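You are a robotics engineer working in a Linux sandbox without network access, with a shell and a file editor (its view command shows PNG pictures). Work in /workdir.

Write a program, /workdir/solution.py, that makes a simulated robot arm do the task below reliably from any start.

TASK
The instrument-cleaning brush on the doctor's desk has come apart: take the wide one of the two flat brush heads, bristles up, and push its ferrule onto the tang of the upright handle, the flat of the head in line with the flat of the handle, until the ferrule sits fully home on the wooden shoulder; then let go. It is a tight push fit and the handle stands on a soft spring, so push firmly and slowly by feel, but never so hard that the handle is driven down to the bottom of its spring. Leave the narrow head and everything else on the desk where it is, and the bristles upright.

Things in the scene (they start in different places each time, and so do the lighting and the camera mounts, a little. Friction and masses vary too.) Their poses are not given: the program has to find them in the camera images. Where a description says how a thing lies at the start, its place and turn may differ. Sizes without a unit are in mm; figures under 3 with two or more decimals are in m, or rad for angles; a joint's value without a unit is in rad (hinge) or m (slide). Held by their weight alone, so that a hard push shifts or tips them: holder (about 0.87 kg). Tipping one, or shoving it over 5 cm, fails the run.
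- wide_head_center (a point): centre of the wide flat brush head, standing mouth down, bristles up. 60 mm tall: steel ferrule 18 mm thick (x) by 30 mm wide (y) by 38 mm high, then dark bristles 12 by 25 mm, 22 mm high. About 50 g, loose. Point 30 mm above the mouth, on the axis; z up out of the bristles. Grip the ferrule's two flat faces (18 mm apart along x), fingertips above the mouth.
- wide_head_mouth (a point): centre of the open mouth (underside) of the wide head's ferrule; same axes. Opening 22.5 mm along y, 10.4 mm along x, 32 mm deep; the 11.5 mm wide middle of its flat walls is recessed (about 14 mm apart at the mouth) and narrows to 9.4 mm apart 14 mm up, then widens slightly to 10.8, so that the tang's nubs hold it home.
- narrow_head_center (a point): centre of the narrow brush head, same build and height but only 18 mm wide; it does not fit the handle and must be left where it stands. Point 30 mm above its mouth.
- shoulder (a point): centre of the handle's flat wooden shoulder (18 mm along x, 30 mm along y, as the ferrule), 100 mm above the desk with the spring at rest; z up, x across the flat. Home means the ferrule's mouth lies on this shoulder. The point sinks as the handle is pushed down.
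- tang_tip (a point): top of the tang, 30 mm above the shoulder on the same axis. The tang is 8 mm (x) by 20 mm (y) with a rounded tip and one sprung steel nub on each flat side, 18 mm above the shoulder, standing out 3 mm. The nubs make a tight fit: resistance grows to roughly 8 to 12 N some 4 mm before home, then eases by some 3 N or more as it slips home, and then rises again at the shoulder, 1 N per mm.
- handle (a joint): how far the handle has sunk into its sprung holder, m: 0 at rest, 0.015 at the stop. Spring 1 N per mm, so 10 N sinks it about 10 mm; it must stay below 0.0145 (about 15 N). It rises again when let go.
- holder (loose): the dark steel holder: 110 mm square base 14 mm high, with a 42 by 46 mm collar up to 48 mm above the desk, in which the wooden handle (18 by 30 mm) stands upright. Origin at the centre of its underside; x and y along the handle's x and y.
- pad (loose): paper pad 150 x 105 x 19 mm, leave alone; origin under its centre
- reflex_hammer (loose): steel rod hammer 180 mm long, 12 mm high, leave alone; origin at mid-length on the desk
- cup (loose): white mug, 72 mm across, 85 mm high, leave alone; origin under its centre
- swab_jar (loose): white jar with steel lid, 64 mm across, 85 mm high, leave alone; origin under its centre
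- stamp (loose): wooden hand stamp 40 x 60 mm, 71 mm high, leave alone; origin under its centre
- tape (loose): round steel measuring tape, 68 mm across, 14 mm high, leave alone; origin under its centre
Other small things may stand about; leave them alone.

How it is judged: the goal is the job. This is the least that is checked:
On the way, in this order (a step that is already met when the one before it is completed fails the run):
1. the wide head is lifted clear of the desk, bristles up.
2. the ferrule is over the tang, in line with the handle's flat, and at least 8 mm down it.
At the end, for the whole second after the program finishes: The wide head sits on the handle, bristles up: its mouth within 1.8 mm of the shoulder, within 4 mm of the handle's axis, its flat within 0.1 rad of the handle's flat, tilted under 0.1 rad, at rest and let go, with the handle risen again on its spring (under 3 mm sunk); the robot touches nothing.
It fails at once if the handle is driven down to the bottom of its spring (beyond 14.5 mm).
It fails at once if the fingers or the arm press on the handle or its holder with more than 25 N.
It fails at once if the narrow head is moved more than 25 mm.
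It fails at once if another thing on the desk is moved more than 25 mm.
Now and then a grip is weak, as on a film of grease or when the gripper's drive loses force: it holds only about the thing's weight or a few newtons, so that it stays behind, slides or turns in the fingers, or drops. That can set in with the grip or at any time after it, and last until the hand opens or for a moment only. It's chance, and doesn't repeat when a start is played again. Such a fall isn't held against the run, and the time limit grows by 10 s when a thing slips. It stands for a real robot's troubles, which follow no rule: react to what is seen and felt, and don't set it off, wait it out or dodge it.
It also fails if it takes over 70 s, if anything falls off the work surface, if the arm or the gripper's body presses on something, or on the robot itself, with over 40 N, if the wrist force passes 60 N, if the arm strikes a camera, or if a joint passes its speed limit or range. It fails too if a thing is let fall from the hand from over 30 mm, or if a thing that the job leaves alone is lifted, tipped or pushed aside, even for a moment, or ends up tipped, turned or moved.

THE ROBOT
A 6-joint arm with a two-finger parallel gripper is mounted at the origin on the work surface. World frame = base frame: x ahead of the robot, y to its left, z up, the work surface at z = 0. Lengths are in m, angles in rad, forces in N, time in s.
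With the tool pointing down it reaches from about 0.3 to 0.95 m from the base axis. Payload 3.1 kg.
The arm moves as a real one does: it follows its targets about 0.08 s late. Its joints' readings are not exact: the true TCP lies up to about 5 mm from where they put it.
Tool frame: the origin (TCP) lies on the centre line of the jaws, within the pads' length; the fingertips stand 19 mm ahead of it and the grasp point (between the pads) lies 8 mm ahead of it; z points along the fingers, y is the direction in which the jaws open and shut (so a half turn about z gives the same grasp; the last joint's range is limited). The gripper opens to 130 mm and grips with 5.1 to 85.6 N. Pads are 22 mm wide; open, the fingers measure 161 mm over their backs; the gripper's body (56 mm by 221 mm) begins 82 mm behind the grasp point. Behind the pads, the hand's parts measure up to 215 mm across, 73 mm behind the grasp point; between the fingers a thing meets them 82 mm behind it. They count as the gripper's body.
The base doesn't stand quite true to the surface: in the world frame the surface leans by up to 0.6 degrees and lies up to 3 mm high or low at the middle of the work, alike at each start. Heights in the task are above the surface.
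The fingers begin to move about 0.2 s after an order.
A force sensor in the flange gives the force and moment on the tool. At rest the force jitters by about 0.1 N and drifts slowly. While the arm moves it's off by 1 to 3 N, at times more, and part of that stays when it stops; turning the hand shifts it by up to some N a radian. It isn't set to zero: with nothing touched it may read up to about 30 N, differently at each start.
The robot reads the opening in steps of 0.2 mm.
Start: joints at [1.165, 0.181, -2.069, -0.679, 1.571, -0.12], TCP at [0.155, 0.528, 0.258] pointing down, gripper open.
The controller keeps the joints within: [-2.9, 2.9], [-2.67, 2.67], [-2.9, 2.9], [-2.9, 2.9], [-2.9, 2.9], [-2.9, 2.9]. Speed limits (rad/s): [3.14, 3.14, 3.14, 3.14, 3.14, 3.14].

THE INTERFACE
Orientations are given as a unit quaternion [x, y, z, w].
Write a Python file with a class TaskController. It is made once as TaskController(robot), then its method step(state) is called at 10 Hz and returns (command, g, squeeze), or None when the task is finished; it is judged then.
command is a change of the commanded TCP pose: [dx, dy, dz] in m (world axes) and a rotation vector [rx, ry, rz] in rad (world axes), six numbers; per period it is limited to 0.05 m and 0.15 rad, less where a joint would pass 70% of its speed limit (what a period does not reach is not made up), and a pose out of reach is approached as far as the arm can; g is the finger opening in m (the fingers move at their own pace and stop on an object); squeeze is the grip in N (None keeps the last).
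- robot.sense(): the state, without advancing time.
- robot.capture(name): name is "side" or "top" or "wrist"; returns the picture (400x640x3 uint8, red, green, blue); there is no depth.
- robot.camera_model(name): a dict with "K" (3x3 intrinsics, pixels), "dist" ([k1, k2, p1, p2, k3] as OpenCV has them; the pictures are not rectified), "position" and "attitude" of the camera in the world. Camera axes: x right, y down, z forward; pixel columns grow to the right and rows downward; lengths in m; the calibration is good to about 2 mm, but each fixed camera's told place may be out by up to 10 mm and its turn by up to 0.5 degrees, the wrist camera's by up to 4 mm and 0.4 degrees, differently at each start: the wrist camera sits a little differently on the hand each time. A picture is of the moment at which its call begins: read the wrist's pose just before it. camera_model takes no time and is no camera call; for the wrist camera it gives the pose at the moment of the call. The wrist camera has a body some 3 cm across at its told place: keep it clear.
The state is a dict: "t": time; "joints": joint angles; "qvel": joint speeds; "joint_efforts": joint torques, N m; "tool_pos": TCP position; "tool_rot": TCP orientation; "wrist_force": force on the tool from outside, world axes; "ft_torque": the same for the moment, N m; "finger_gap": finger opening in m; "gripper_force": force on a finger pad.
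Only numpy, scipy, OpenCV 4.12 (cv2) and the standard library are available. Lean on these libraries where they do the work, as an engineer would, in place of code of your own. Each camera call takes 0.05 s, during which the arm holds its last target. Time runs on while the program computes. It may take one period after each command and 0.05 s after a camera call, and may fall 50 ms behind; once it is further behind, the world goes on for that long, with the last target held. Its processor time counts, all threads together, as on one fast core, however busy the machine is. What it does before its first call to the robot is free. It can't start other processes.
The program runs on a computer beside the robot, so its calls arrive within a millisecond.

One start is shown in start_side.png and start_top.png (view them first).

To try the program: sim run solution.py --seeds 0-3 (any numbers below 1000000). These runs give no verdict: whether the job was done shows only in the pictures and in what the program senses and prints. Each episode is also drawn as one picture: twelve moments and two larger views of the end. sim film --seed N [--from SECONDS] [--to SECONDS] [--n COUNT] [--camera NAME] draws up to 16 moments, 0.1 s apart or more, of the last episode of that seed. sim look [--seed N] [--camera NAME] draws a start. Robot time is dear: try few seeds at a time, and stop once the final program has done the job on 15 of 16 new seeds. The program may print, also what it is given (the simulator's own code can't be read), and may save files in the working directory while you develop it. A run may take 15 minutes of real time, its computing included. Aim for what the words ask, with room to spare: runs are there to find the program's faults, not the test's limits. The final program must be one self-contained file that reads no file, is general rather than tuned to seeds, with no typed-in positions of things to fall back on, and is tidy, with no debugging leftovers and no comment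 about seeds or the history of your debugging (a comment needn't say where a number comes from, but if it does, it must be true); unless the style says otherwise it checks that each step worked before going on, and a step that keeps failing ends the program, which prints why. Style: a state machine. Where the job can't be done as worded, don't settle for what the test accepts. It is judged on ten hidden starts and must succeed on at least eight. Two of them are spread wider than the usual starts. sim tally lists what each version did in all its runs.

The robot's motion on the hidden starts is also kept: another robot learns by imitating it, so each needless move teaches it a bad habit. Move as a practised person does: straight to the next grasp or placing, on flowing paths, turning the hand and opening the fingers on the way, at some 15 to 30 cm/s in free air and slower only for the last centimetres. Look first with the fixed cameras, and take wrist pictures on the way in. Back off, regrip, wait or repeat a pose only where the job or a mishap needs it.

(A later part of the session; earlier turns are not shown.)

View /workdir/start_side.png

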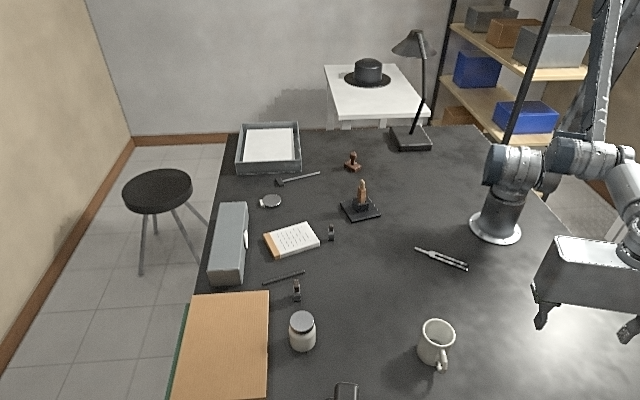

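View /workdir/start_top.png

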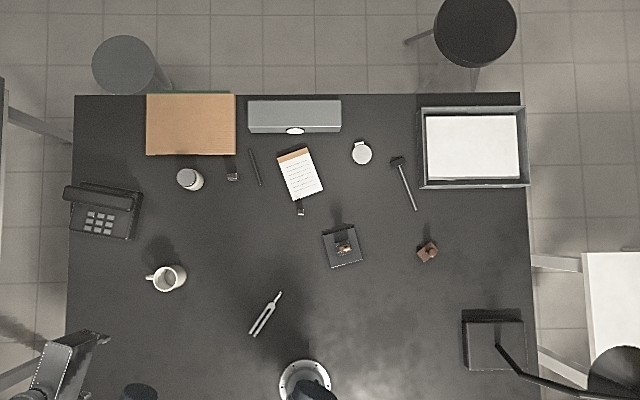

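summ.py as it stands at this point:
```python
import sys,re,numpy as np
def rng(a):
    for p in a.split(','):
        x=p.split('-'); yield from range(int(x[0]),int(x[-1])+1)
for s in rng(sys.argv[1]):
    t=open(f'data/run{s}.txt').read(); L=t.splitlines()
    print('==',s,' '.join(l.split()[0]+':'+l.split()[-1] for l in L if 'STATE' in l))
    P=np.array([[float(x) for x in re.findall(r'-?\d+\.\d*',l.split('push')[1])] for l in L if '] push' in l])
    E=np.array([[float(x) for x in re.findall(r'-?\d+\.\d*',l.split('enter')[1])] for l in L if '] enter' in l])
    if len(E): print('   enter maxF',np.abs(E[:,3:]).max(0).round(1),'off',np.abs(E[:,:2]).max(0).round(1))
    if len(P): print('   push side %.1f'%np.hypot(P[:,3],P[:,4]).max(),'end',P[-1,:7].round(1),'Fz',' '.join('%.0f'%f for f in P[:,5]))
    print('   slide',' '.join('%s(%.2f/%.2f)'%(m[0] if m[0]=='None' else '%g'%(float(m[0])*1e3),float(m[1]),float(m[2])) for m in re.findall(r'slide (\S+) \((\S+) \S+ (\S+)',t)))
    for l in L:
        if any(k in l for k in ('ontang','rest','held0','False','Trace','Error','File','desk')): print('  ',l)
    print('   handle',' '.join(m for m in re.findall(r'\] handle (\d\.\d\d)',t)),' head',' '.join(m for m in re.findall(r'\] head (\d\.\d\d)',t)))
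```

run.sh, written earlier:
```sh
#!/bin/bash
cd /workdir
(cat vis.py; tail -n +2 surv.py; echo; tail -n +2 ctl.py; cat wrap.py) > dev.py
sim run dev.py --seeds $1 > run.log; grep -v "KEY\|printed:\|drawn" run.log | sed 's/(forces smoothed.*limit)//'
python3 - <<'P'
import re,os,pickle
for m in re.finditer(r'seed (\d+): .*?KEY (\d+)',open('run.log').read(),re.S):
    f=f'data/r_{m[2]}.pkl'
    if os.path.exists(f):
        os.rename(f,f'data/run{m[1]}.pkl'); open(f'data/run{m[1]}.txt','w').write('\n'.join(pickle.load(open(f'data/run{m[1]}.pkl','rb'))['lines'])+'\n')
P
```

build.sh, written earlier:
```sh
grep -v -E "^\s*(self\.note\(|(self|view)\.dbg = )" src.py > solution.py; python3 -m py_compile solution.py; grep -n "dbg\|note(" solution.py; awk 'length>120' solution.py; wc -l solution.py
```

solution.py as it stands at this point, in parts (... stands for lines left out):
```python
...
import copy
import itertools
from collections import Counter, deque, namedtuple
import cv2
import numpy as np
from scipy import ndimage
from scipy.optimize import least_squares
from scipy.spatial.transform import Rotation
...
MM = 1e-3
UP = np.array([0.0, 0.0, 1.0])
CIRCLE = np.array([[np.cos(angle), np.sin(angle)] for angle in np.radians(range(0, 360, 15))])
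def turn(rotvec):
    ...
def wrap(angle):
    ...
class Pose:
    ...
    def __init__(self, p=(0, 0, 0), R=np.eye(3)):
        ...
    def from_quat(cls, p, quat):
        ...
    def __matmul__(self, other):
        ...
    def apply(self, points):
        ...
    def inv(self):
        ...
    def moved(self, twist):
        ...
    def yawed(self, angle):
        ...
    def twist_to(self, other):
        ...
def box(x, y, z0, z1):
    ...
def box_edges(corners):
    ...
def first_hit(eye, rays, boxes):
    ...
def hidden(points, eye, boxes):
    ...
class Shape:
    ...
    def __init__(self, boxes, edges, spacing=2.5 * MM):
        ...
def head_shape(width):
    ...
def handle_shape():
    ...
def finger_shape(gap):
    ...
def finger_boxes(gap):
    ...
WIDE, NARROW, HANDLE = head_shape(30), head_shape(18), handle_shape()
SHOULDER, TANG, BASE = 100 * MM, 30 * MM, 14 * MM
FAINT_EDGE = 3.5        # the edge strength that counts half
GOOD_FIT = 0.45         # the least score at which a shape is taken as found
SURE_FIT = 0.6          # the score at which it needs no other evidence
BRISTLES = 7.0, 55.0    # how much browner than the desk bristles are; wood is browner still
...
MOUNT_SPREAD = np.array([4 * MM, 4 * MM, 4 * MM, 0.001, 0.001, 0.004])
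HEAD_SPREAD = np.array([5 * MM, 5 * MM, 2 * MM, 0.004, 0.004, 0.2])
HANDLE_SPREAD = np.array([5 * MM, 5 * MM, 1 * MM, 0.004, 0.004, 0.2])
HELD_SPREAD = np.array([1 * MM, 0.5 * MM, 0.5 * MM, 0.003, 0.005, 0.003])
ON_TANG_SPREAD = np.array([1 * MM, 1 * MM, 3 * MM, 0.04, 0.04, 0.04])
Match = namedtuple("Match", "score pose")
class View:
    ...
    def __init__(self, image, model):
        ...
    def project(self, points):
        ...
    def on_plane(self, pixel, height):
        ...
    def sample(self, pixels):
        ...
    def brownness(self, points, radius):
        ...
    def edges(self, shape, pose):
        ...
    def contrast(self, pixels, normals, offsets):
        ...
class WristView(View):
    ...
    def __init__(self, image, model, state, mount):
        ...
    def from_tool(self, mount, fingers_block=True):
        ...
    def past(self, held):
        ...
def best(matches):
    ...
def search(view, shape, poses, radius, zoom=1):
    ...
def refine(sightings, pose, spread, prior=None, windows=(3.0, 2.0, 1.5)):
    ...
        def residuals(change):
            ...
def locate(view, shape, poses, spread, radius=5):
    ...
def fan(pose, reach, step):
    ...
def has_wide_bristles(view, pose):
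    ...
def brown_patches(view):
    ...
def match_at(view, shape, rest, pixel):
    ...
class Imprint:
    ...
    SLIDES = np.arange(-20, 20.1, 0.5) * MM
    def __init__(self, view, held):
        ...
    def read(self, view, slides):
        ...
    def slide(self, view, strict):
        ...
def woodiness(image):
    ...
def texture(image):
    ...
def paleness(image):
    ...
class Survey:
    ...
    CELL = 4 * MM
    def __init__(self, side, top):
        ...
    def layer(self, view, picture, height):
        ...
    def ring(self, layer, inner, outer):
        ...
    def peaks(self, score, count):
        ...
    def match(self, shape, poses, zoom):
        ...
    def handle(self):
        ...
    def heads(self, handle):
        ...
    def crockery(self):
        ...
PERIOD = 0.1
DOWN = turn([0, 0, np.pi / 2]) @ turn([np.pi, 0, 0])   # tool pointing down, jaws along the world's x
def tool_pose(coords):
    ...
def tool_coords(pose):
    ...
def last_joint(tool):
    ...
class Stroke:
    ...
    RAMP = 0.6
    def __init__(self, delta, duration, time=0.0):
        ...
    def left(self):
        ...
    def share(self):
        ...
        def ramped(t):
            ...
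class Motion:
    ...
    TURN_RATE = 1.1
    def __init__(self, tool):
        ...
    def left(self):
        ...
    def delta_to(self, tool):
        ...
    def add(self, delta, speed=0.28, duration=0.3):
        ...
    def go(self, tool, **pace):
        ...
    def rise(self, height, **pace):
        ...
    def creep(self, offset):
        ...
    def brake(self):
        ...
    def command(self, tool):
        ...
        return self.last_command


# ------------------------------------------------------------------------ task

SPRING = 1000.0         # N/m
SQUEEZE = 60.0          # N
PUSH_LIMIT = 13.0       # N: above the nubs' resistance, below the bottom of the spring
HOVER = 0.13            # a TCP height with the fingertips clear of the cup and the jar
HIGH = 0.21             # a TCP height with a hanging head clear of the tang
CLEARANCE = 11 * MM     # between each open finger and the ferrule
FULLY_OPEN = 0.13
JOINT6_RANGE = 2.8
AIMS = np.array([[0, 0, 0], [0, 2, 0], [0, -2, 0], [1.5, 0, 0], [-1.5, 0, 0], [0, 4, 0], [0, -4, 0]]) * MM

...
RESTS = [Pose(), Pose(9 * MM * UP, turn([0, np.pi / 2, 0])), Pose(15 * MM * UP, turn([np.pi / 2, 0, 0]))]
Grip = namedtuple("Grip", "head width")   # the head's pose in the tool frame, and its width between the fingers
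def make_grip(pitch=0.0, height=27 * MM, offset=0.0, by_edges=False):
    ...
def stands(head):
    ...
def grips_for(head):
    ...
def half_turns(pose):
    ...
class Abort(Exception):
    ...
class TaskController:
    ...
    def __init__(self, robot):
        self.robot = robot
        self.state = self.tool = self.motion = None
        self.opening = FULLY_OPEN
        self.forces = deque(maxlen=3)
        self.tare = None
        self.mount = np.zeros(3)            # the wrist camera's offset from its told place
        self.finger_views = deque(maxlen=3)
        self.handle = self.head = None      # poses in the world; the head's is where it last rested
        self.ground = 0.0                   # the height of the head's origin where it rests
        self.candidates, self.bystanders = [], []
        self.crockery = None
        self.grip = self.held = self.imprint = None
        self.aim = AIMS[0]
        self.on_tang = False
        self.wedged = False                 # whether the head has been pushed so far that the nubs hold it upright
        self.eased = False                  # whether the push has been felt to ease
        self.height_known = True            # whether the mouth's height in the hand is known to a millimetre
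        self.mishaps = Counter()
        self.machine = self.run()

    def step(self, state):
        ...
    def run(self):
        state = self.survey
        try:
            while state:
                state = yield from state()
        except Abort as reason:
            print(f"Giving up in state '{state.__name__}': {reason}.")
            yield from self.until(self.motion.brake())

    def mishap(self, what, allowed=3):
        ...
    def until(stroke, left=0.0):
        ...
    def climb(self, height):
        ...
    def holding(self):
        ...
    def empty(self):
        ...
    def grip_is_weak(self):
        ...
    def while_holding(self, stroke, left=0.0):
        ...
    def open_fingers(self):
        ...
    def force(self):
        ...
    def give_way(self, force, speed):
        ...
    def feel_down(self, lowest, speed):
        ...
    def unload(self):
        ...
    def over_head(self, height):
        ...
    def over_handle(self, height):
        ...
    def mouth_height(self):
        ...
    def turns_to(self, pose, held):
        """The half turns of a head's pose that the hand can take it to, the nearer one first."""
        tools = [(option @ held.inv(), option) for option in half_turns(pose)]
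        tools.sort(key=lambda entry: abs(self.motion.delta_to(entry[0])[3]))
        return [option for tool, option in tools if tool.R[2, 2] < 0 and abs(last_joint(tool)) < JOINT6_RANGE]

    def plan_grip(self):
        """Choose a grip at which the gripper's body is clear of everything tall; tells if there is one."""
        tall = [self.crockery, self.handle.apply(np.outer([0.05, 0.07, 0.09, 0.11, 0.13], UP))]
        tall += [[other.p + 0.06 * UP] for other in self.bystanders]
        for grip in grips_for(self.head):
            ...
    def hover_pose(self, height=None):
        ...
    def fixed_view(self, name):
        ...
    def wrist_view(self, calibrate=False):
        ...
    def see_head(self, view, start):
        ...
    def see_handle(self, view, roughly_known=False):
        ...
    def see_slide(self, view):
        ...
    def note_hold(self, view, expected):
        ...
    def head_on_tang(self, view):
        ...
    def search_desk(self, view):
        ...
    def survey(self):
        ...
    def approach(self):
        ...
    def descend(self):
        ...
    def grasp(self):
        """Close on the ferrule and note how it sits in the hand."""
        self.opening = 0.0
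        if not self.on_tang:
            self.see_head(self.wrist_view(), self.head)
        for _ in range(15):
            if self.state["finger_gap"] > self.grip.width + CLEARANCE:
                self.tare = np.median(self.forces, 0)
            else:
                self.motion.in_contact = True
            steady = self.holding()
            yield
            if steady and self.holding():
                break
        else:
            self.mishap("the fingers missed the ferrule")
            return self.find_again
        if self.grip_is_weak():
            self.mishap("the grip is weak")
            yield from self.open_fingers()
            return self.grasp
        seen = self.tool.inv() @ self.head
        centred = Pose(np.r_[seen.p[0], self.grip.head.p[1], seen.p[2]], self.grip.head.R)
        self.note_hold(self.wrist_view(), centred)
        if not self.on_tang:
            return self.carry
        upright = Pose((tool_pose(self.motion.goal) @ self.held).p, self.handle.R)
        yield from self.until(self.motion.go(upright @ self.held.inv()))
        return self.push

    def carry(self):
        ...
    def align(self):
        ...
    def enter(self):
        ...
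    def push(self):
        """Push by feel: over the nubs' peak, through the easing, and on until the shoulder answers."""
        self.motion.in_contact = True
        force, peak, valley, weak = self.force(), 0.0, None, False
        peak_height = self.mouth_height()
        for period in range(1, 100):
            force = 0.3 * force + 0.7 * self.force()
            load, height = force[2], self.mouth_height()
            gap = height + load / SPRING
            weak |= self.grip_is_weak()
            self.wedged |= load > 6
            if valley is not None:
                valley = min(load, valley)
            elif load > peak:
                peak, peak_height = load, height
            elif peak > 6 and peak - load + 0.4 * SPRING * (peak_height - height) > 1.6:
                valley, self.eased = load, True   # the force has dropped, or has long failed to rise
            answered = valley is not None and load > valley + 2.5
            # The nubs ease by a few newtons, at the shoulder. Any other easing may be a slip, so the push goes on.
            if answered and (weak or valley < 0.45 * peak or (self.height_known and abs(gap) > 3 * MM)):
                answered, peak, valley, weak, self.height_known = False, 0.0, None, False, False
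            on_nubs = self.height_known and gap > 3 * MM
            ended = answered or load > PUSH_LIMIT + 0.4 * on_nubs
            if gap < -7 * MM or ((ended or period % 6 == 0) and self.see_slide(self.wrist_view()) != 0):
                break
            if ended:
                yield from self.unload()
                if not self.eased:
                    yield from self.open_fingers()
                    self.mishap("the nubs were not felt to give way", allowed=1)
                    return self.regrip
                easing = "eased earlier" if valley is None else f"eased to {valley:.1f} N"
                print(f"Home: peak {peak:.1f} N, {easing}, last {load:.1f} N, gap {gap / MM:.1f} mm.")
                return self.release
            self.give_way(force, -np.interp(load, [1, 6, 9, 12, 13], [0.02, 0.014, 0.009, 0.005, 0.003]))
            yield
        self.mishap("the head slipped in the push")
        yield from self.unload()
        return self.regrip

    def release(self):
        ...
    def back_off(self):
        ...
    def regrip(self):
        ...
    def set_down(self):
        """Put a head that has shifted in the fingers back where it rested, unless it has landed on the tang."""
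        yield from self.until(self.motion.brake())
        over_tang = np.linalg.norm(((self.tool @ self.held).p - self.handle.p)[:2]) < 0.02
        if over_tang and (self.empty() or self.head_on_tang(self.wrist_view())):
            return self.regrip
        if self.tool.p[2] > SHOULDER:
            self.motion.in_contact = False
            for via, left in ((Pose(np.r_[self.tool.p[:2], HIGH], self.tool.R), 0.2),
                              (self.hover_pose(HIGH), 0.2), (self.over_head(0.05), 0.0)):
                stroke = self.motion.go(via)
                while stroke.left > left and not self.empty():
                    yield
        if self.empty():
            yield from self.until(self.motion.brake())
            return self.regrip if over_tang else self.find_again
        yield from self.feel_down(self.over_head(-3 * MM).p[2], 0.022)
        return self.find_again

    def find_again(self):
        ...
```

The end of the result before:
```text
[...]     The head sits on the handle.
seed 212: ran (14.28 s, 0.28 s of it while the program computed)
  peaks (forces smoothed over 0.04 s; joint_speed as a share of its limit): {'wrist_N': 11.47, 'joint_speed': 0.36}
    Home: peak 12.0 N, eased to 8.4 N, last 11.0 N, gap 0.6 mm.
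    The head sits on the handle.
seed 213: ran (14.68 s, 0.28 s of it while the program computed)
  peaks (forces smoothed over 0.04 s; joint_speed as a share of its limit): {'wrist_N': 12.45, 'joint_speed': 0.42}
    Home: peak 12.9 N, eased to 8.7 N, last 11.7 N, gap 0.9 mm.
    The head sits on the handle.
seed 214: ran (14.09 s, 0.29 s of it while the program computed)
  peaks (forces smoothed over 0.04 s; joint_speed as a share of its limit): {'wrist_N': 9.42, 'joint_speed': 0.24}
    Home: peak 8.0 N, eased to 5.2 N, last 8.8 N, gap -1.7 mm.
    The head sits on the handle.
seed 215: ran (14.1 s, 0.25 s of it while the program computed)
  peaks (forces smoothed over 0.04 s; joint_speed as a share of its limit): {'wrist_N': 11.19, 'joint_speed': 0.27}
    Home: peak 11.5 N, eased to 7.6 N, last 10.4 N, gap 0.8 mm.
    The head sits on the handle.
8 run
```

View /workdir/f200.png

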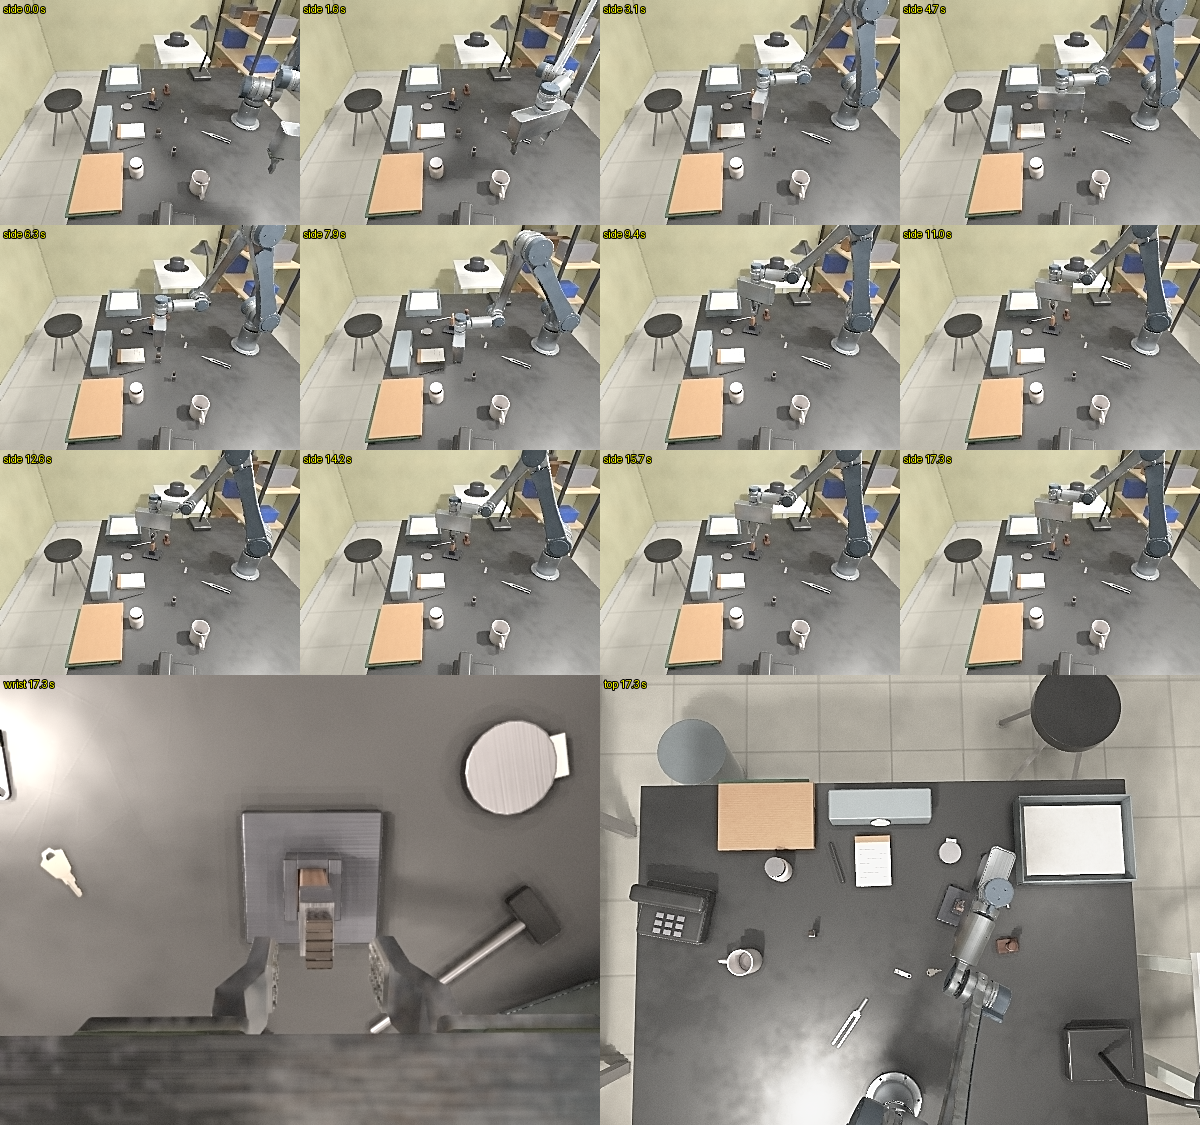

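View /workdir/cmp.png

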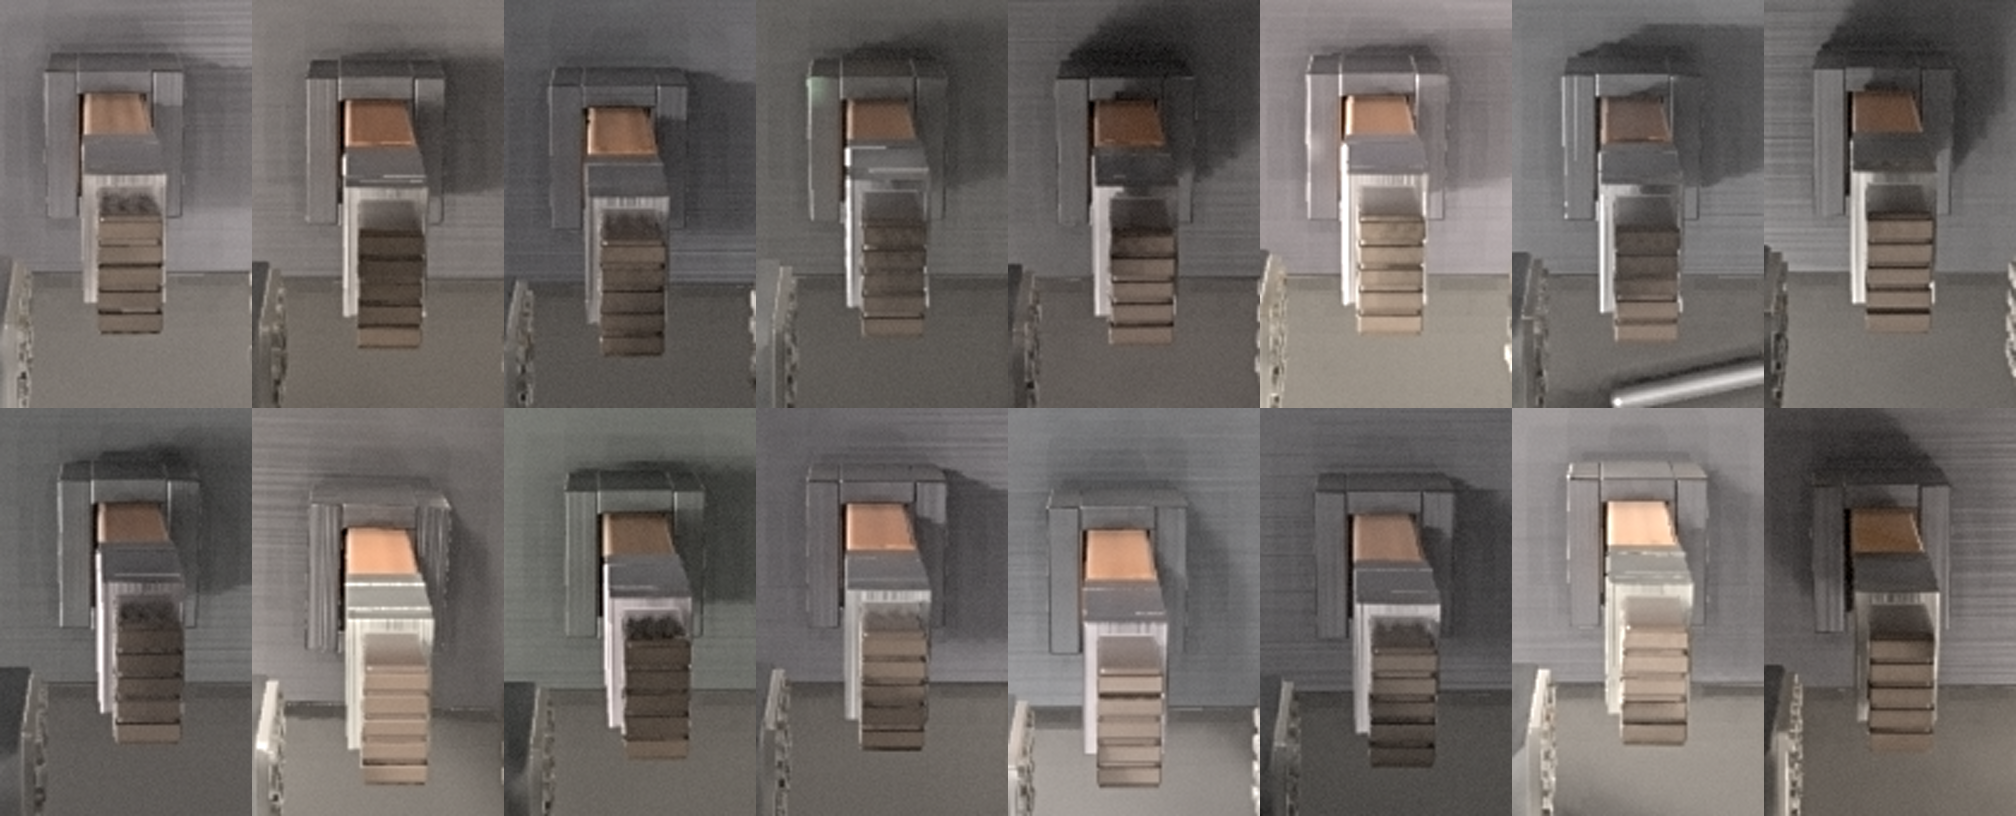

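```bash
cd /workdir && cp solution.py solution_16of16.bak && python3 - <<'P'
s=open('src.py').read()
def rep(a,b):
    global s
    assert s.count(a)==1,a
    s=s.replace(a,b)
rep("PUSH_LIMIT = 13.0       # N: above the nubs' resistance, below the bottom of the spring\n",
    "HEAD_WEIGHT = 0.5       # N\nPUSH_LIMIT = 13.5       # N: above the nubs' resistance, below the bottom of the spring\n")
rep('''        peak_height = self.mouth_height()
''','''        peak_height, periods_at_limit = self.mouth_height(), 0
''')
rep('''            on_nubs = self.height_known and gap > 3 * MM
            ended = answered or load > PUSH_LIMIT + 0.4 * on_nubs
''','''            periods_at_limit = (periods_at_limit + (load > PUSH_LIMIT - 0.3)) * (load > PUSH_LIMIT - 1.5)
            ended = answered or periods_at_limit > 6
''')
rep('''            self.give_way(force, -np.interp(load, [1, 6, 9, 12, 13], [0.02, 0.014, 0.009, 0.005, 0.003]))
''','''            self.give_way(force, -np.interp(load, *PUSH_SPEEDS.T) * MM)
''')
rep("HOVER = 0.13 ","PUSH_SPEEDS = np.array([[1, 20], [6, 14], [9, 9], [12, 5], [PUSH_LIMIT, 0], [PUSH_LIMIT + 1, -5]])   # N, mm/s\nHOVER = 0.13 ")
rep('''        upright = Pose((tool_pose''','''        self.tare = self.tare - HEAD_WEIGHT * UP   # the spring already bears the head
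        upright = Pose((tool_pose''')
rep('''        """The half turns of a head's pose that the hand can take it to, the nearer one first."""
        tools = [(option @ held.inv(), option) for option in half_turns(pose)]
        tools.sort(key=lambda entry: abs(self.motion.delta_to(entry[0])[3]))
''','''        """The half turns of a head's pose that the hand can take it to, the nearer one first.

        A turn still to be made should leave the last joint room for the corrections that follow it.
        """
        def cost(tool):
            angle = abs(self.motion.delta_to(tool)[3])
            return angle + np.pi * (angle > 0.3 and abs(last_joint(tool)) > JOINT6_RANGE - 0.25)

        tools = sorted(((option @ held.inv(), option) for option in half_turns(pose)), key=lambda pair: cost(pair[0]))
''')
open('src.py','w').write(s)
P
sh build.sh; ./run.sh 200,207,209; python3 summ.py 200,207,209 | cut -c1-260; python3 - <<'P'
import pickle,numpy as np
for s in (200,):
    tr=pickle.load(open(f'/workdir/data/run{s}.pkl','rb'))['trace']
    print(np.round([t[0]['joints'][5] for t in tr[:90:3]],2))
P
```

```text
1170 solution.py
seed 200: ran (17.54 s, 0.29 s of it while the program computed)
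  peaks : {'wrist_N': 11.1, 'joint_speed': 0.5}
    5.0 s: the grip does not hold in the lift
    Home: peak 11.2 N, eased to 8.2 N, last 10.7 N, gap 0.4 mm.
    The head sits on the handle.
seed 207: ran (15.26 s, 0.21 s of it while the program computed)
  peaks : {'wrist_N': 12.54, 'joint_speed': 0.37}
    Home: peak 13.7 N, eased to 8.6 N, last 11.2 N, gap -0.2 mm.
    The head sits on the handle.
seed 209: ran (19.62 s, 0.32 s of it while the program computed)
  peaks : {'wrist_N': 12.76, 'joint_speed': 0.46}
    13.1 s: the nubs were not felt to give way
    18.1 s: the nubs were not felt to give way
    Giving up in state 'push': the nubs were not felt to give way, 2 times.
3 run
== 200 0.00:survey 0.00:approach 2.99:descend 3.99:grasp 4.54:carry 4.99:set_down 5.44:find_again 6.39:descend 7.39:grasp 7.94:carry 10.04:align 10.84:enter 11.89:push 15.19:release
   enter maxF [0.6 0.5 0.8] off [0.5 0.8]
   push side 1.7 end [  0.7   0.4 -10.3  -1.5   0.2  10.7   0.4] Fz 0 0 1 2 3 4 5 5 6 7 7 7 8 9 10 10 10 10 11 11 9 8 8 9 10 11
   slide None(-0.06/0.30) 0(0.92/0.34) 0(0.65/0.25) 0(0.83/0.41) 0(0.93/0.47) 0(0.98/0.48) 0(0.99/0.46) 0(0.98/0.46) 0(0.98/0.46) 0(0.96/0.47) 0(0.99/0.49)
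   4.54 [7] held0 [ 0.0633 -0.0235 34.9404] [ 0.2258 -0.     34.9551]
   7.94 [13] held0 [-0.1529 -0.0011 34.3352] [ 0.0161 -0.     34.3732]
   16.19 [24] ontang 0.7560 [ -0.251    1.8323 106.2598] [-0.0051  0.0042  0.0166] True True [18. 19. 21. 23. 28.]
   handle 0.78 0.78 0.78  head 0.52 0.73 0.77 0.71 0.76 0.77 0.73 0.80
== 207 0.00:survey 0.00:approach 2.81:descend 3.81:grasp 4.36:carry 6.56:align 7.36:enter 8.41:push 12.91:release
   enter maxF [0.7 0.6 0.5] off [0.5 0.2]
   push side 2.1 end [  0.   -0.6 -11.4  -0.8   0.5  11.2  -0.2] Fz -0 0 1 2 2 3 4 5 6 7 8 8 9 9 10 10 10 10 11 12 11 12 12 13 13 13 13 13 14 14 12 9 9 9 10 11 11
   slide 0(0.97/0.36) 0(0.86/0.40) 0(0.87/0.38) 0(0.96/0.41) 0(0.97/0.45) 0(0.99/0.47) 0(0.99/0.48) 0(0.99/0.48) 0(0.99/0.46) 0(1.00/0.45) 0(0.97/0.46) 0(0.99/0.43)
   4.36 [7] held0 [-0.2621  0.0025 36.4895] [-0.2507 -0.     36.5145]
   13.91 [20] ontang 0.8250 [ -0.6212   0.6532 102.7555] [-0.0033  0.0021 -0.0002] True True [25. 25. 24. 26. 25.]
   handle 0.79 0.77 0.73  head 0.69 0.73 0.71 0.69
== 209 0.00:survey 0.00:approach 2.82:descend 3.82:grasp 4.37:carry 6.47:align 7.27:enter 8.32:push 13.07:regrip 13.62:grasp 14.47:push
   enter maxF [0.6 0.2 0.4] off [0.5 0.6]
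   push side 4.1 end [  0.2   1.4 -11.2  -0.7  -0.   13.3   2.1] Fz -0 0 1 2 3 4 5 5 7 7 8 8 9 9 10 10 10 11 11 11 12 12 12 11 12 13 13 13 13 13 13 13 13 14 14 14 1 1 3 4 5 7 7 8 8 9 10 11 11 12 12 12 13 13 13 13 13 13 13 13 14 13
   slide 0(0.90/0.39) 0(0.72/0.39) 0(0.88/0.38) 0(0.97/0.39) 0(0.97/0.37) 0(0.99/0.37) 0(0.99/0.36) 0(0.99/0.37) 0(1.00/0.38) 0(1.00/0.37) 0(1.00/0.38) 0(1.00/0.45) 0(1.00/0.47) 0(1.00/0.45) 0(1.00/0.44) 0(1.00/0.44)
   4.37 [7] held0 [ 0.5871 -0.0096 35.9309] [ 0.5806 -0.     35.9111]
   13.17 [19] ontang 0.7613 [ -0.647    1.3684 103.8366] [-0.0025  0.002   0.0154] True True [37. 38. 36.]
   14.12 [20] held0 [-0.0428  0.0454 35.5079] [ 0.2611 -0.     35.4968]
   handle 0.61 0.67 0.62  head 0.69 0.72 0.65 0.64
[-0.12 -0.11 -0.06  0.    0.05  0.1   0.15  0.22  0.3   0.28  0.25  0.23
  0.23  0.23  0.23  0.23  0.23  0.23  0.23  0.23  0.23  0.22  0.21  0.21
  0.21  0.21  0.1  -0.3  -0.77 -1.22]
```

```bash
cd /workdir && grep -E "push|ontang" data/run209.txt | cut -c1-100; grep -E "] push" data/run207.txt | cut -c1-90 | tail -22; python3 - <<'P'
import pickle,numpy as np
np.set_printoptions(suppress=True,precision=2)
tr=pickle.load(open('/workdir/data/run209.pkl','rb'))['trace']
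for st,o,_ in tr:
    if 7.0<st['t']<8.6 or 12<st['t']<14.8 or st['t']>17.2: print('%.2f'%st['t'],np.array(st['tool_pos'])*1e3,np.array(st['wrist_force']),np.array(st['ft_torque']),round(st['finger_gap']*1e3,1))
P
```

```text
8.32 [12] STATE push
8.32 [12] push [-0.1313  0.2266 19.5169] [-0.4613 -0.0073 -0.4433] 19.0736 0.0178 59.9936
8.47 [12] push [-0.0435  0.2928 17.5495] [-0.6729 -0.1584  0.3386] 17.8881 0.0178 59.9942
8.57 [12] push [-0.0878  0.4556 15.6859] [-0.2992 -0.1942  1.2396] 16.9255 0.0178 59.9943
8.67 [12] push [-0.0232  0.5984 13.8194] [-0.6324 -0.2057  2.337 ] 16.1564 0.0178 59.9940
8.77 [12] push [ 0.0189  0.7191 11.9771] [-0.8608  0.2184  2.958 ] 14.9351 0.0178 59.9946
8.87 [12] push [ 0.0613  0.8132 10.2281] [-1.3315 -0.1711  3.9653] 14.1933 0.0178 59.9945
9.02 [13] push [0.0945 0.9068 8.4937] [-1.1693 -0.1445  4.5848] 13.0785 0.0178 59.9947
9.12 [13] push [0.0653 0.9807 6.9799] [-1.3064 -0.3397  5.4291] 12.4090 0.0178 59.9945
9.22 [13] push [0.1023 1.0296 5.5404] [-1.6847  0.0403  6.6025] 12.1430 0.0178 59.9953
9.32 [13] push [0.1119 1.0915 4.232 ] [-1.817  -0.0547  6.8589] 11.0908 0.0178 59.9948
9.42 [13] push [0.1745 1.1039 3.127 ] [-1.9104  0.2197  7.8626] 10.9896 0.0178 59.9942
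9.52 [13] push [0.1843 1.1274 2.0755] [-2.0862  0.2401  7.8849] 9.9604 0.0178 59.9954
9.67 [14] push [0.2036 1.1608 1.0774] [-2.4713  0.1798  8.7645] 9.8419 0.0178 59.9947
9.77 [14] push [0.1859 1.1769 0.2239] [-2.5408  0.33    9.2109] 9.4347 0.0178 59.9951
9.87 [14] push [ 0.167   1.1865 -0.5341] [-2.4189  0.0523  9.7567] 9.2226 0.0178 59.9951
9.97 [14] push [ 0.11    1.2057 -1.2884] [-1.8385 -0.0207  9.6039] 8.3155 0.0178 59.9944
10.07 [14] push [ 0.1455  1.2081 -1.9096] [-1.7711 -0.2132 10.34  ] 8.4303 0.0178 59.9948
10.17 [14] push [ 0.16    1.2108 -2.5495] [-1.3327 -0.549  11.1139] 8.5644 0.0178 59.9943
10.32 [15] push [ 0.1341  1.2255 -3.2161] [-1.5005 -0.4764 11.0527] 7.8366 0.0178 59.9941
10.42 [15] push [ 0.1468  1.225  -3.6992] [-1.3949 -0.4845 11.4457] 7.7465 0.0178 59.9943
10.52 [15] push [ 0.1576  1.2228 -4.193 ] [-1.8037 -0.204  11.9474] 7.7544 0.0178 59.9941
10.62 [15] push [ 0.1702  1.227  -4.627 ] [-1.8907 -0.2996 12.2323] 7.6054 0.0178 59.9942
10.72 [15] push [ 0.1714  1.2283 -4.9931] [-1.5529 -0.2306 12.4122] 7.4190 0.0178 59.9946
10.82 [15] push [ 0.0416  1.2244 -5.4455] [-1.099   0.1798 11.4046] 5.9591 0.0178 59.9942
10.97 [16] push [ 0.1023  1.2299 -5.8099] [-1.1268  0.2029 11.9874] 6.1775 0.0178 59.9943
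11.07 [16] push [ 0.1219  1.2333 -6.2771] [-1.4559  0.2743 12.7017] 6.4246 0.0178 59.9942
11.17 [16] push [ 0.1331  1.2348 -6.6451] [-1.4125  0.3233 12.9148] 6.2698 0.0178 59.9944
11.27 [16] push [ 0.1369  1.2347 -6.84  ] [-1.0642  0.3269 13.2564] 6.4164 0.0178 59.9943
11.37 [16] push [ 0.1378  1.2334 -6.9616] [-1.3356  0.3274 13.2755] 6.3139 0.0178 59.9942
11.47 [16] push [ 0.1361  1.2341 -7.0207] [-1.1089  0.1804 13.0229] 6.0021 0.0178 59.9943
11.62 [17] push [ 0.1429  1.2347 -7.0894] [-1.0805  0.0895 13.187 ] 6.0976 0.0178 59.9943
11.72 [17] push [ 0.1416  1.2363 -7.2015] [-1.2397  0.0656 13.4393] 6.2378 0.0178 59.9944
11.82 [17] push [ 0.14    1.2395 -7.2575] [-1.415   0.1561 13.4142] 6.1567 0.0178 59.9942
11.92 [17] push [ 0.1304  1.2358 -7.26  ] [-1.1596  0.291  13.6989] 6.4389 0.0178 59.9944
12.02 [17] push [ 0.1219  1.2362 -7.2655] [-1.3442  0.287  13.7341] 6.4686 0.0178 59.9940
12.12 [17] push [ 0.1209  1.2325 -7.2678] [-1.3841 -0.0401 13.7498] 6.4820 0.0178 59.9942
13.17 [19] ontang 0.7613 [ -0.647    1.3684 103.8366] [-0.0025  0.002   0.0154] True True [37. 38. 3
14.47 [20] STATE push
14.47 [20] push [-0.0037  1.1124  3.8117] [-1.0343 -0.3455  1.022 ] 4.8338 0.0178 59.9629
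14.57 [20] push [0.011  1.1502 3.7882] [-1.3562 -0.5968  1.1805] 4.9687 0.0178 59.9632
14.67 [20] push [0.4314 1.1787 2.628 ] [-3.0664 -1.2134  2.66  ] 5.2880 0.0178 59.9649
14.77 [20] push [0.459  1.1887 0.6846] [-3.9428 -1.149   3.8934] 4.5780 0.0178 59.9653
14.87 [20] push [ 0.3882  1.2162 -1.1098] [-3.3565 -1.2414  5.3882] 4.2784 0.0178 59.9649
14.97 [20] push [ 0.3158  1.2804 -2.628 ] [-2.534  -0.8841  6.5113] 3.8834 0.0178 59.9647
15.12 [21] push [ 0.2753  1.354  -3.9301] [-2.0414 -0.6678  6.7624] 2.8323 0.0178 59.9658
15.22 [21] push [ 0.2265  1.415  -5.0197] [-2.073  -0.5873  7.6331] 2.6134 0.0178 59.9635
15.32 [21] push [ 0.24    1.4194 -6.0433] [-2.2013 -0.2088  8.2863] 2.2430 0.0178 59.9640
15.42 [21] push [ 0.2557  1.4246 -6.9408] [-2.3723 -0.4176  8.9115] 1.9708 0.0178 59.9646
15.52 [21] push [ 0.2671  1.4306 -7.7264] [-2.3103 -0.6518 10.083 ] 2.3566 0.0178 59.9646
15.62 [21] push [ 0.266   1.4335 -8.4033] [-2.2649 -0.5501 10.8893] 2.4860 0.0178 59.9651
15.77 [22] push [ 0.2677  1.4306 -8.9653] [-2.067  -0.4797 11.0904] 2.1252 0.0178 59.9651
15.87 [22] push [ 0.2672  1.434  -9.4175] [-2.1032 -0.4792 11.5835] 2.1659 0.0178 59.9653
15.97 [22] push [ 0.2642  1.441  -9.8704] [-2.2697 -0.3584 12.2546] 2.3843 0.0178 59.9654
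16.07 [22] push [  0.2584   1.4417 -10.2391] [-1.9186 -0.1694 12.4853] 2.2463 0.0178 59.9650
16.17 [22] push [  0.2514   1.438  -10.504 ] [-1.991  -0.1933 12.6384] 2.1344 0.0178 59.9649
16.27 [22] push [  0.2457   1.4371 -10.7215] [-1.8673 -0.2827 12.7993] 2.0778 0.0178 59.9649
16.42 [23] push [  0.2413   1.4379 -10.8897] [-1.5697 -0.0674 13.1129] 2.2232 0.0178 59.9646
16.52 [23] push [  0.2323   1.4348 -11.0019] [-1.137  -0.2965 13.305 ] 2.3031 0.0178 59.9642
16.62 [23] push [  0.227    1.4299 -11.0618] [-1.0544 -0.1801 13.3077] 2.2459 0.0178 59.9641
16.72 [23] push [  0.2257   1.4353 -11.0882] [-0.9623 -0.1415 13.3884] 2.3002 0.0178 59.9640
16.82 [23] push [  0.2228   1.4304 -11.1192] [-0.9839 -0.3035 13.3176] 2.1984 0.0178 59.9639
16.92 [23] push [  0.2209   1.4338 -11.1455] [-1.1389 -0.0263 13.2868] 2.1412 0.0178 59.9638
17.07 [24] push [  0.2171   1.4334 -11.1835] [-0.9942 -0.1086 13.6991] 2.5155 0.0178 59.9639
17.17 [24] push [  0.2143   1.4333 -11.2004] [-0.7326 -0.039  13.3126] 2.1122 0.0178 59.9636
10.06 [14] push [ 0.4684 -0.7178 -1.7212] [-1.66    0.9793 10.1299] 8.4088 0.0178 59.9558
10.16 [14] push [ 0.4205 -0.7479 -2.4305] [-1.4572  0.5409  9.8994] 7.4689 0.0178 59.9554
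10.26 [14] push [ 0.4524 -0.7744 -3.031 ] [-1.3592  0.3846 10.471 ] 7.4400 0.0178 59.9556
10.41 [15] push [ 0.4607 -0.8017 -3.6958] [-1.6286  0.0528 10.9454] 7.2496 0.0178 59.9551
10.51 [15] push [ 0.4722 -0.8025 -4.2285] [-2.0143  0.3919 11.5661] 7.3376 0.0178 59.9551
10.61 [15] push [ 0.3863 -0.8311 -4.8171] [-1.9316  0.1026 11.4392] 6.6222 0.0178 59.9543
10.71 [15] push [ 0.3995 -0.8532 -5.2309] [-1.7382  0.1413 11.5543] 6.3234 0.0178 59.9543
10.81 [15] push [ 0.3966 -0.857  -5.6575] [-1.4444  0.4028 11.855 ] 6.1975 0.0178 59.9545
10.91 [15] push [ 0.4046 -0.8608 -6.0722] [-1.3255  0.548  12.5854] 6.5131 0.0178 59.9543
11.06 [16] push [ 0.4171 -0.859  -6.4254] [-1.2167  0.401  12.9164] 6.4910 0.0178 59.9543
11.16 [16] push [ 0.4019 -0.8608 -6.6212] [-1.1482  0.4801 12.98  ] 6.3588 0.0178 59.9544
11.26 [16] push [ 0.3993 -0.8626 -6.7488] [-1.0654  0.4033 13.2615] 6.5127 0.0178 59.9543
11.36 [16] push [ 0.3872 -0.8638 -6.8531] [-1.1919  0.551  13.4684] 6.6154 0.0178 59.9543
11.46 [16] push [ 0.3764 -0.8641 -6.8779] [-1.4517  0.4535 13.6461] 6.7682 0.0178 59.9541
11.56 [16] push [ 0.3467 -0.8612 -6.8942] [-1.0984  0.4369 13.705 ] 6.8108 0.0178 59.9536
11.71 [17] push [ 0.2256 -0.8436 -7.0222] [-0.4493  0.1902 12.1021] 5.0799 0.0178 59.9513
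11.81 [17] push [-0.1093 -0.6959 -7.5506] [ 1.4049 -0.3735  8.9025] 1.3518 0.0178 59.9545
11.91 [17] push [-0.1021 -0.5894 -8.2426] [1.2542 0.0237 8.65  ] 0.4073 0.0178 59.9526
12.01 [17] push [-0.0578 -0.5975 -9.0934] [0.8169 0.1737 9.2743] 0.1809 0.0178 59.9525
12.11 [17] push [-0.0282 -0.5943 -9.9685] [0.1625 0.0745 9.9662] -0.0023 0.0178 59.9530
12.21 [17] push [ -0.0056  -0.6079 -10.7271] [-0.2813  0.1812 10.9779] 0.2508 0.0178 59.95
12.36 [18] push [  0.0201  -0.6142 -11.4033] [-0.8071  0.4726 11.1831] -0.2203 0.0178 59.9
7.07 [ 560.98 -174.68  184.28] [ -3.56  -1.5  -10.33] [-0.41 -0.25  0.15] 17.8
7.17 [ 560.56 -175.59  179.03] [ -3.44  -0.22 -11.03] [-0.39 -0.21  0.13] 17.8
7.27 [ 560.34 -176.13  175.52] [ -3.33  -0.78 -11.3 ] [-0.39 -0.22  0.14] 17.8
7.42 [ 560.57 -176.37  173.81] [ -3.31  -0.61 -10.89] [-0.4  -0.25  0.13] 17.8
7.52 [ 560.36 -176.21  171.56] [ -3.38  -0.96 -11.  ] [-0.38 -0.24  0.13] 17.8
7.62 [ 560.27 -176.2   169.47] [ -3.41  -0.84 -11.35] [-0.39 -0.24  0.12] 17.8
7.72 [ 560.25 -176.21  167.43] [ -3.75  -0.49 -11.52] [-0.39 -0.24  0.14] 17.8
7.82 [ 560.27 -176.12  165.43] [ -3.53  -0.91 -11.3 ] [-0.38 -0.24  0.14] 17.8
7.92 [ 560.35 -175.86  163.42] [ -3.93  -0.56 -10.82] [-0.38 -0.24  0.14] 17.8
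8.02 [ 560.41 -175.67  161.42] [ -3.44  -0.64 -11.12] [-0.37 -0.24  0.13] 17.8
8.12 [ 560.45 -175.53  159.41] [ -3.8   -0.4  -10.75] [-0.38 -0.25  0.13] 17.8
8.22 [ 560.47 -175.45  157.41] [ -3.51  -0.7  -11.06] [-0.38 -0.24  0.13] 17.8
8.32 [ 560.49 -175.4   155.41] [ -3.8   -0.54 -11.61] [-0.39 -0.25  0.13] 17.8
8.47 [ 560.59 -175.38  153.44] [ -4.17  -0.57 -10.49] [-0.32 -0.12  0.14] 17.8
8.57 [ 560.63 -175.22  151.58] [-3.63 -0.88 -9.54] [-0.33 -0.09  0.14] 17.8
12.02 [ 560.95 -174.56  128.63] [-4.46  0.21  2.59] [-0.29 -0.02  0.12] 17.8
12.12 [ 560.95 -174.57  128.62] [-4.69 -0.2   2.59] [-0.29 -0.02  0.13] 17.8
12.27 [ 560.85 -174.51  128.75] [-3.43 -0.38  1.75] [-0.36 -0.2   0.12] 17.8
12.37 [ 560.05 -174.2   130.04] [ 1.62 -2.32 -5.27] [-0.89 -1.36  0.12] 17.8
12.47 [ 559.99 -174.42  132.09] [ 2.17 -1.69 -5.95] [-0.59 -1.47  0.12] 17.8
12.57 [ 560.03 -174.35  133.62] [ 1.71 -2.38 -6.89] [-0.86 -1.3   0.12] 17.8
12.67 [ 560.08 -174.41  134.91] [ 1.55 -2.75 -8.12] [-0.77 -1.24  0.11] 17.8
12.77 [ 560.09 -174.44  136.04] [ 1.5  -1.52 -9.24] [-0.66 -1.31  0.12] 17.8
12.87 [ 560.14 -174.38  137.05] [  1.02  -1.89 -10.06] [-0.75 -1.19  0.13] 17.8
12.97 [ 560.12 -174.38  137.46] [  1.37  -1.98 -10.07] [-0.69 -1.22  0.11] 17.8
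13.07 [ 559.34 -174.17  137.03] [ -3.1   -0.24 -10.48] [-0.4  -0.22  0.11] 33.9
13.17 [ 559.44 -174.06  137.31] [ -2.73  -0.53 -10.28] [-0.41 -0.24  0.11] 39.3
13.32 [ 559.61 -174.21  137.74] [ -3.39  -0.34 -11.06] [-0.4  -0.26  0.12] 40.0
13.42 [ 560.16 -174.69  138.3 ] [ -3.87  -0.44 -11.33] [-0.39 -0.25  0.13] 40.0
13.52 [ 560.76 -174.9   138.83] [ -3.11  -0.17 -10.98] [-0.39 -0.25  0.13] 40.0
13.62 [ 561.21 -174.69  139.32] [ -3.2   -0.55 -11.29] [-0.4  -0.26  0.13] 40.0
13.72 [ 561.38 -174.33  139.4 ] [ -3.37  -0.25 -10.92] [-0.39 -0.25  0.13] 40.0
13.82 [ 561.48 -173.96  139.39] [ -3.29  -0.99 -10.56] [-0.38 -0.25  0.12] 40.0
13.92 [ 561.57 -173.68  139.39] [ -3.73  -0.75 -10.89] [-0.39 -0.25  0.13] 21.5
14.02 [ 561.32 -173.95  139.31] [ -4.2   -0.43 -11.21] [-0.35 -0.1   0.15] 17.8
14.12 [ 561.3  -173.97  139.3 ] [ -3.88  -0.63 -11.19] [-0.35 -0.12  0.15] 17.8
14.27 [ 561.3  -173.96  139.3 ] [ -4.11  -0.92 -11.09] [-0.34 -0.11  0.15] 17.8
14.37 [ 561.32 -173.95  139.3 ] [ -4.    -0.73 -10.48] [-0.45 -0.03  0.15] 17.8
14.47 [ 561.34 -174.07  139.28] [ -4.35  -0.3  -10.39] [-0.3  -0.02  0.17] 17.8
14.57 [ 561.36 -174.06  139.26] [ -4.93  -0.37 -10.17] [-0.37  0.05  0.17] 17.8
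14.67 [ 561.7  -174.26  138.1 ] [-7.3   0.19 -8.12] [-0.17  0.6   0.16] 17.8
14.77 [ 561.69 -174.26  136.16] [-7.55  0.76 -6.99] [-0.18  0.6   0.16] 17.8
17.32 [ 561.25 -173.79  124.38] [-2.19 -0.77  0.58] [-0.51 -0.24  0.11] 17.8
17.42 [ 561.   -173.7   126.26] [ 0.27 -1.68 -0.33] [-0.77 -1.04  0.16] 17.8
17.52 [ 560.8  -173.6   128.49] [ 1.16 -2.01 -3.02] [-0.84 -1.25  0.15] 17.8
17.62 [ 560.7  -173.55  130.66] [ 0.98 -2.18 -5.42] [-0.87 -1.3   0.15] 17.8
17.72 [ 560.69 -173.56  132.66] [ 0.82 -2.35 -7.23] [-0.87 -1.31  0.16] 17.8
17.82 [ 560.69 -173.6   134.12] [ 0.6  -2.48 -8.7 ] [-0.86 -1.27  0.16] 17.8
17.92 [ 560.65 -173.58  134.94] [ 0.94 -2.64 -9.05] [-0.89 -1.31  0.15] 17.8
18.02 [ 560.62 -173.56  135.05] [ 1.36 -2.49 -9.07] [-0.9  -1.35  0.15] 17.8
18.12 [ 559.62 -172.92  134.13] [ -3.63  -0.89 -10.07] [-0.39 -0.23  0.13] 33.9
18.22 [ 559.48 -172.86  134.25] [ -3.36  -0.62 -10.81] [-0.39 -0.24  0.14] 39.3
18.32 [ 559.42 -172.97  134.78] [ -3.74  -0.47 -10.71] [-0.39 -0.24  0.13] 40.0
```

```bash
cd /workdir && python3 - <<'P'
s=open('src.py').read()
def rep(a,b):
    global s
    assert s.count(a)==1,a
    s=s.replace(a,b)
rep('''            ended = answered or periods_at_limit > 6
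''','''            # The nubs may also have given way while the hand eased off from the push before.
            advanced = valley is None and load > 11 and gap < self.stuck_gap - 3.5 * MM
            ended = answered or advanced or periods_at_limit > 4
''')
rep('''                if not self.eased:
                    yield from self.open_fingers()
                    self.mishap("the nubs were not felt to give way", allowed=1)
                    return self.regrip
''','''                if not (self.eased or advanced):
                    self.mishap("the nubs were not felt to give way")
                    self.stuck_gap = gap
                    return self.push
''')
rep('''        self.height_known = True            # w''','''        self.stuck_gap = -np.inf            # how far from home the last push in this grip stuck
        self.height_known = True            # w''')
rep('''        self.note_hold(self.wrist_view(), centred)
''','''        self.note_hold(self.wrist_view(), centred)
        self.stuck_gap = -np.inf
''')
rep('''            yield from self.until(self.motion.brake())

    def mishap''','''            if self.on_tang:
                self.opening = self.grip.width + 2 * CLEARANCE
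            self.motion.brake()
            for _ in range(8):
                yield

    def mishap''')
open('src.py','w').write(s)
P
sh build.sh; sed -n '/def push/,/def release/p' solution.py
sed 's/^PUSH_LIMIT = 13.5/PUSH_LIMIT = 13.0/' src.py > src_low.py; sed 's/cat src.py/cat src_low.py/' run.sh > run_low.sh; bash run_low.sh 207,209; python3 summ.py 207,209 | grep -E "==|push side" | cut -c1-330
```

```text
1178 solution.py
    def push(self):
        """Push by feel: over the nubs' peak, through the easing, and on until the shoulder answers."""
        self.motion.in_contact = True
        force, peak, valley, weak = self.force(), 0.0, None, False
        peak_height, periods_at_limit = self.mouth_height(), 0
        for period in range(1, 100):
            force = 0.3 * force + 0.7 * self.force()
            load, height = force[2], self.mouth_height()
            gap = height + load / SPRING
            weak |= self.grip_is_weak()
            self.wedged |= load > 6
            if valley is not None:
                valley = min(load, valley)
            elif load > peak:
                peak, peak_height = load, height
            elif peak > 6 and peak - load + 0.4 * SPRING * (peak_height - height) > 1.6:
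                valley, self.eased = load, True   # the force has dropped, or has long failed to rise
            answered = valley is not None and load > valley + 2.5
            # The nubs ease by a few newtons, at the shoulder. Any other easing may be a slip, so the push goes on.
            if answered and (weak or valley < 0.45 * peak or (self.height_known and abs(gap) > 3 * MM)):
                answered, peak, valley, weak, self.height_known = False, 0.0, None, False, False
            periods_at_limit = (periods_at_limit + (load > PUSH_LIMIT - 0.3)) * (load > PUSH_LIMIT - 1.5)
            # The nubs may also have given way while the hand eased off from the push before.
            advanced = valley is None and load > 11 and gap < self.stuck_gap - 3.5 * MM
            ended = answered or advanced or periods_at_limit > 4
            if gap < -7 * MM or ((ended or period % 6 == 0) and self.see_slide(self.wrist_view()) != 0):
                break
            if ended:
                yield from self.unload()
                if not (self.eased or advanced):
                    self.mishap("the nubs were not felt to give way")
                    self.stuck_gap = gap
                    return self.push
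                easing = "eased earlier" if valley is None else f"eased to {valley:.1f} N"
                print(f"Home: peak {peak:.1f} N, {easing}, last {load:.1f} N, gap {gap / MM:.1f} mm.")
                return self.release
            self.give_way(force, -np.interp(load, *PUSH_SPEEDS.T) * MM)
            yield
        self.mishap("the head slipped in the push")
        yield from self.unload()
        return self.regrip

    def release(self):
seed 207: ran (17.55 s, 0.2 s of it while the program computed)
  peaks : {'wrist_N': 12.39, 'joint_speed': 0.37}
    12.2 s: the nubs were not felt to give way
    Home: peak 12.7 N, eased to 8.6 N, last 11.6 N, gap 0.1 mm.
    The head sits on the handle.
seed 209: ran (16.97 s, 0.32 s of it while the program computed)
  peaks : {'wrist_N': 12.37, 'joint_speed': 0.46}
    12.4 s: the nubs were not felt to give way
    Home: peak 11.0 N, eased to 8.4 N, last 11.2 N, gap 0.5 mm.
    The head sits on the handle.
2 run
== 207 0.00:survey 0.00:approach 2.80:descend 3.80:grasp 4.35:carry 6.55:align 7.35:enter 8.40:push 12.20:push 15.20:release
   push side 4.7 end [ -0.   -0.8 -11.4  -1.    0.3  11.6   0.1] Fz -0 0 0 2 2 3 4 5 6 7 8 8 9 9 9 10 10 10 11 11 11 12 12 13 13 13 13 13 13 13 2 2 3 4 6 7 8 9 10 10 11 11 11 12 12 12 12 13 9 9 10 11 12
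== 209 0.00:survey 0.00:approach 2.82:descend 3.82:grasp 4.37:carry 6.47:align 7.27:enter 8.32:push 12.37:push 14.62:release
   push side 5.0 end [ -0.1   1.3 -10.7  -2.4   0.7  11.2   0.5] Fz -0 0 1 2 3 4 5 5 7 7 8 8 9 9 10 10 10 11 11 11 12 12 12 12 12 12 12 13 13 13 13 13 13 3 3 4 6 7 8 9 10 11 11 11 9 8 9 10 10 11
```

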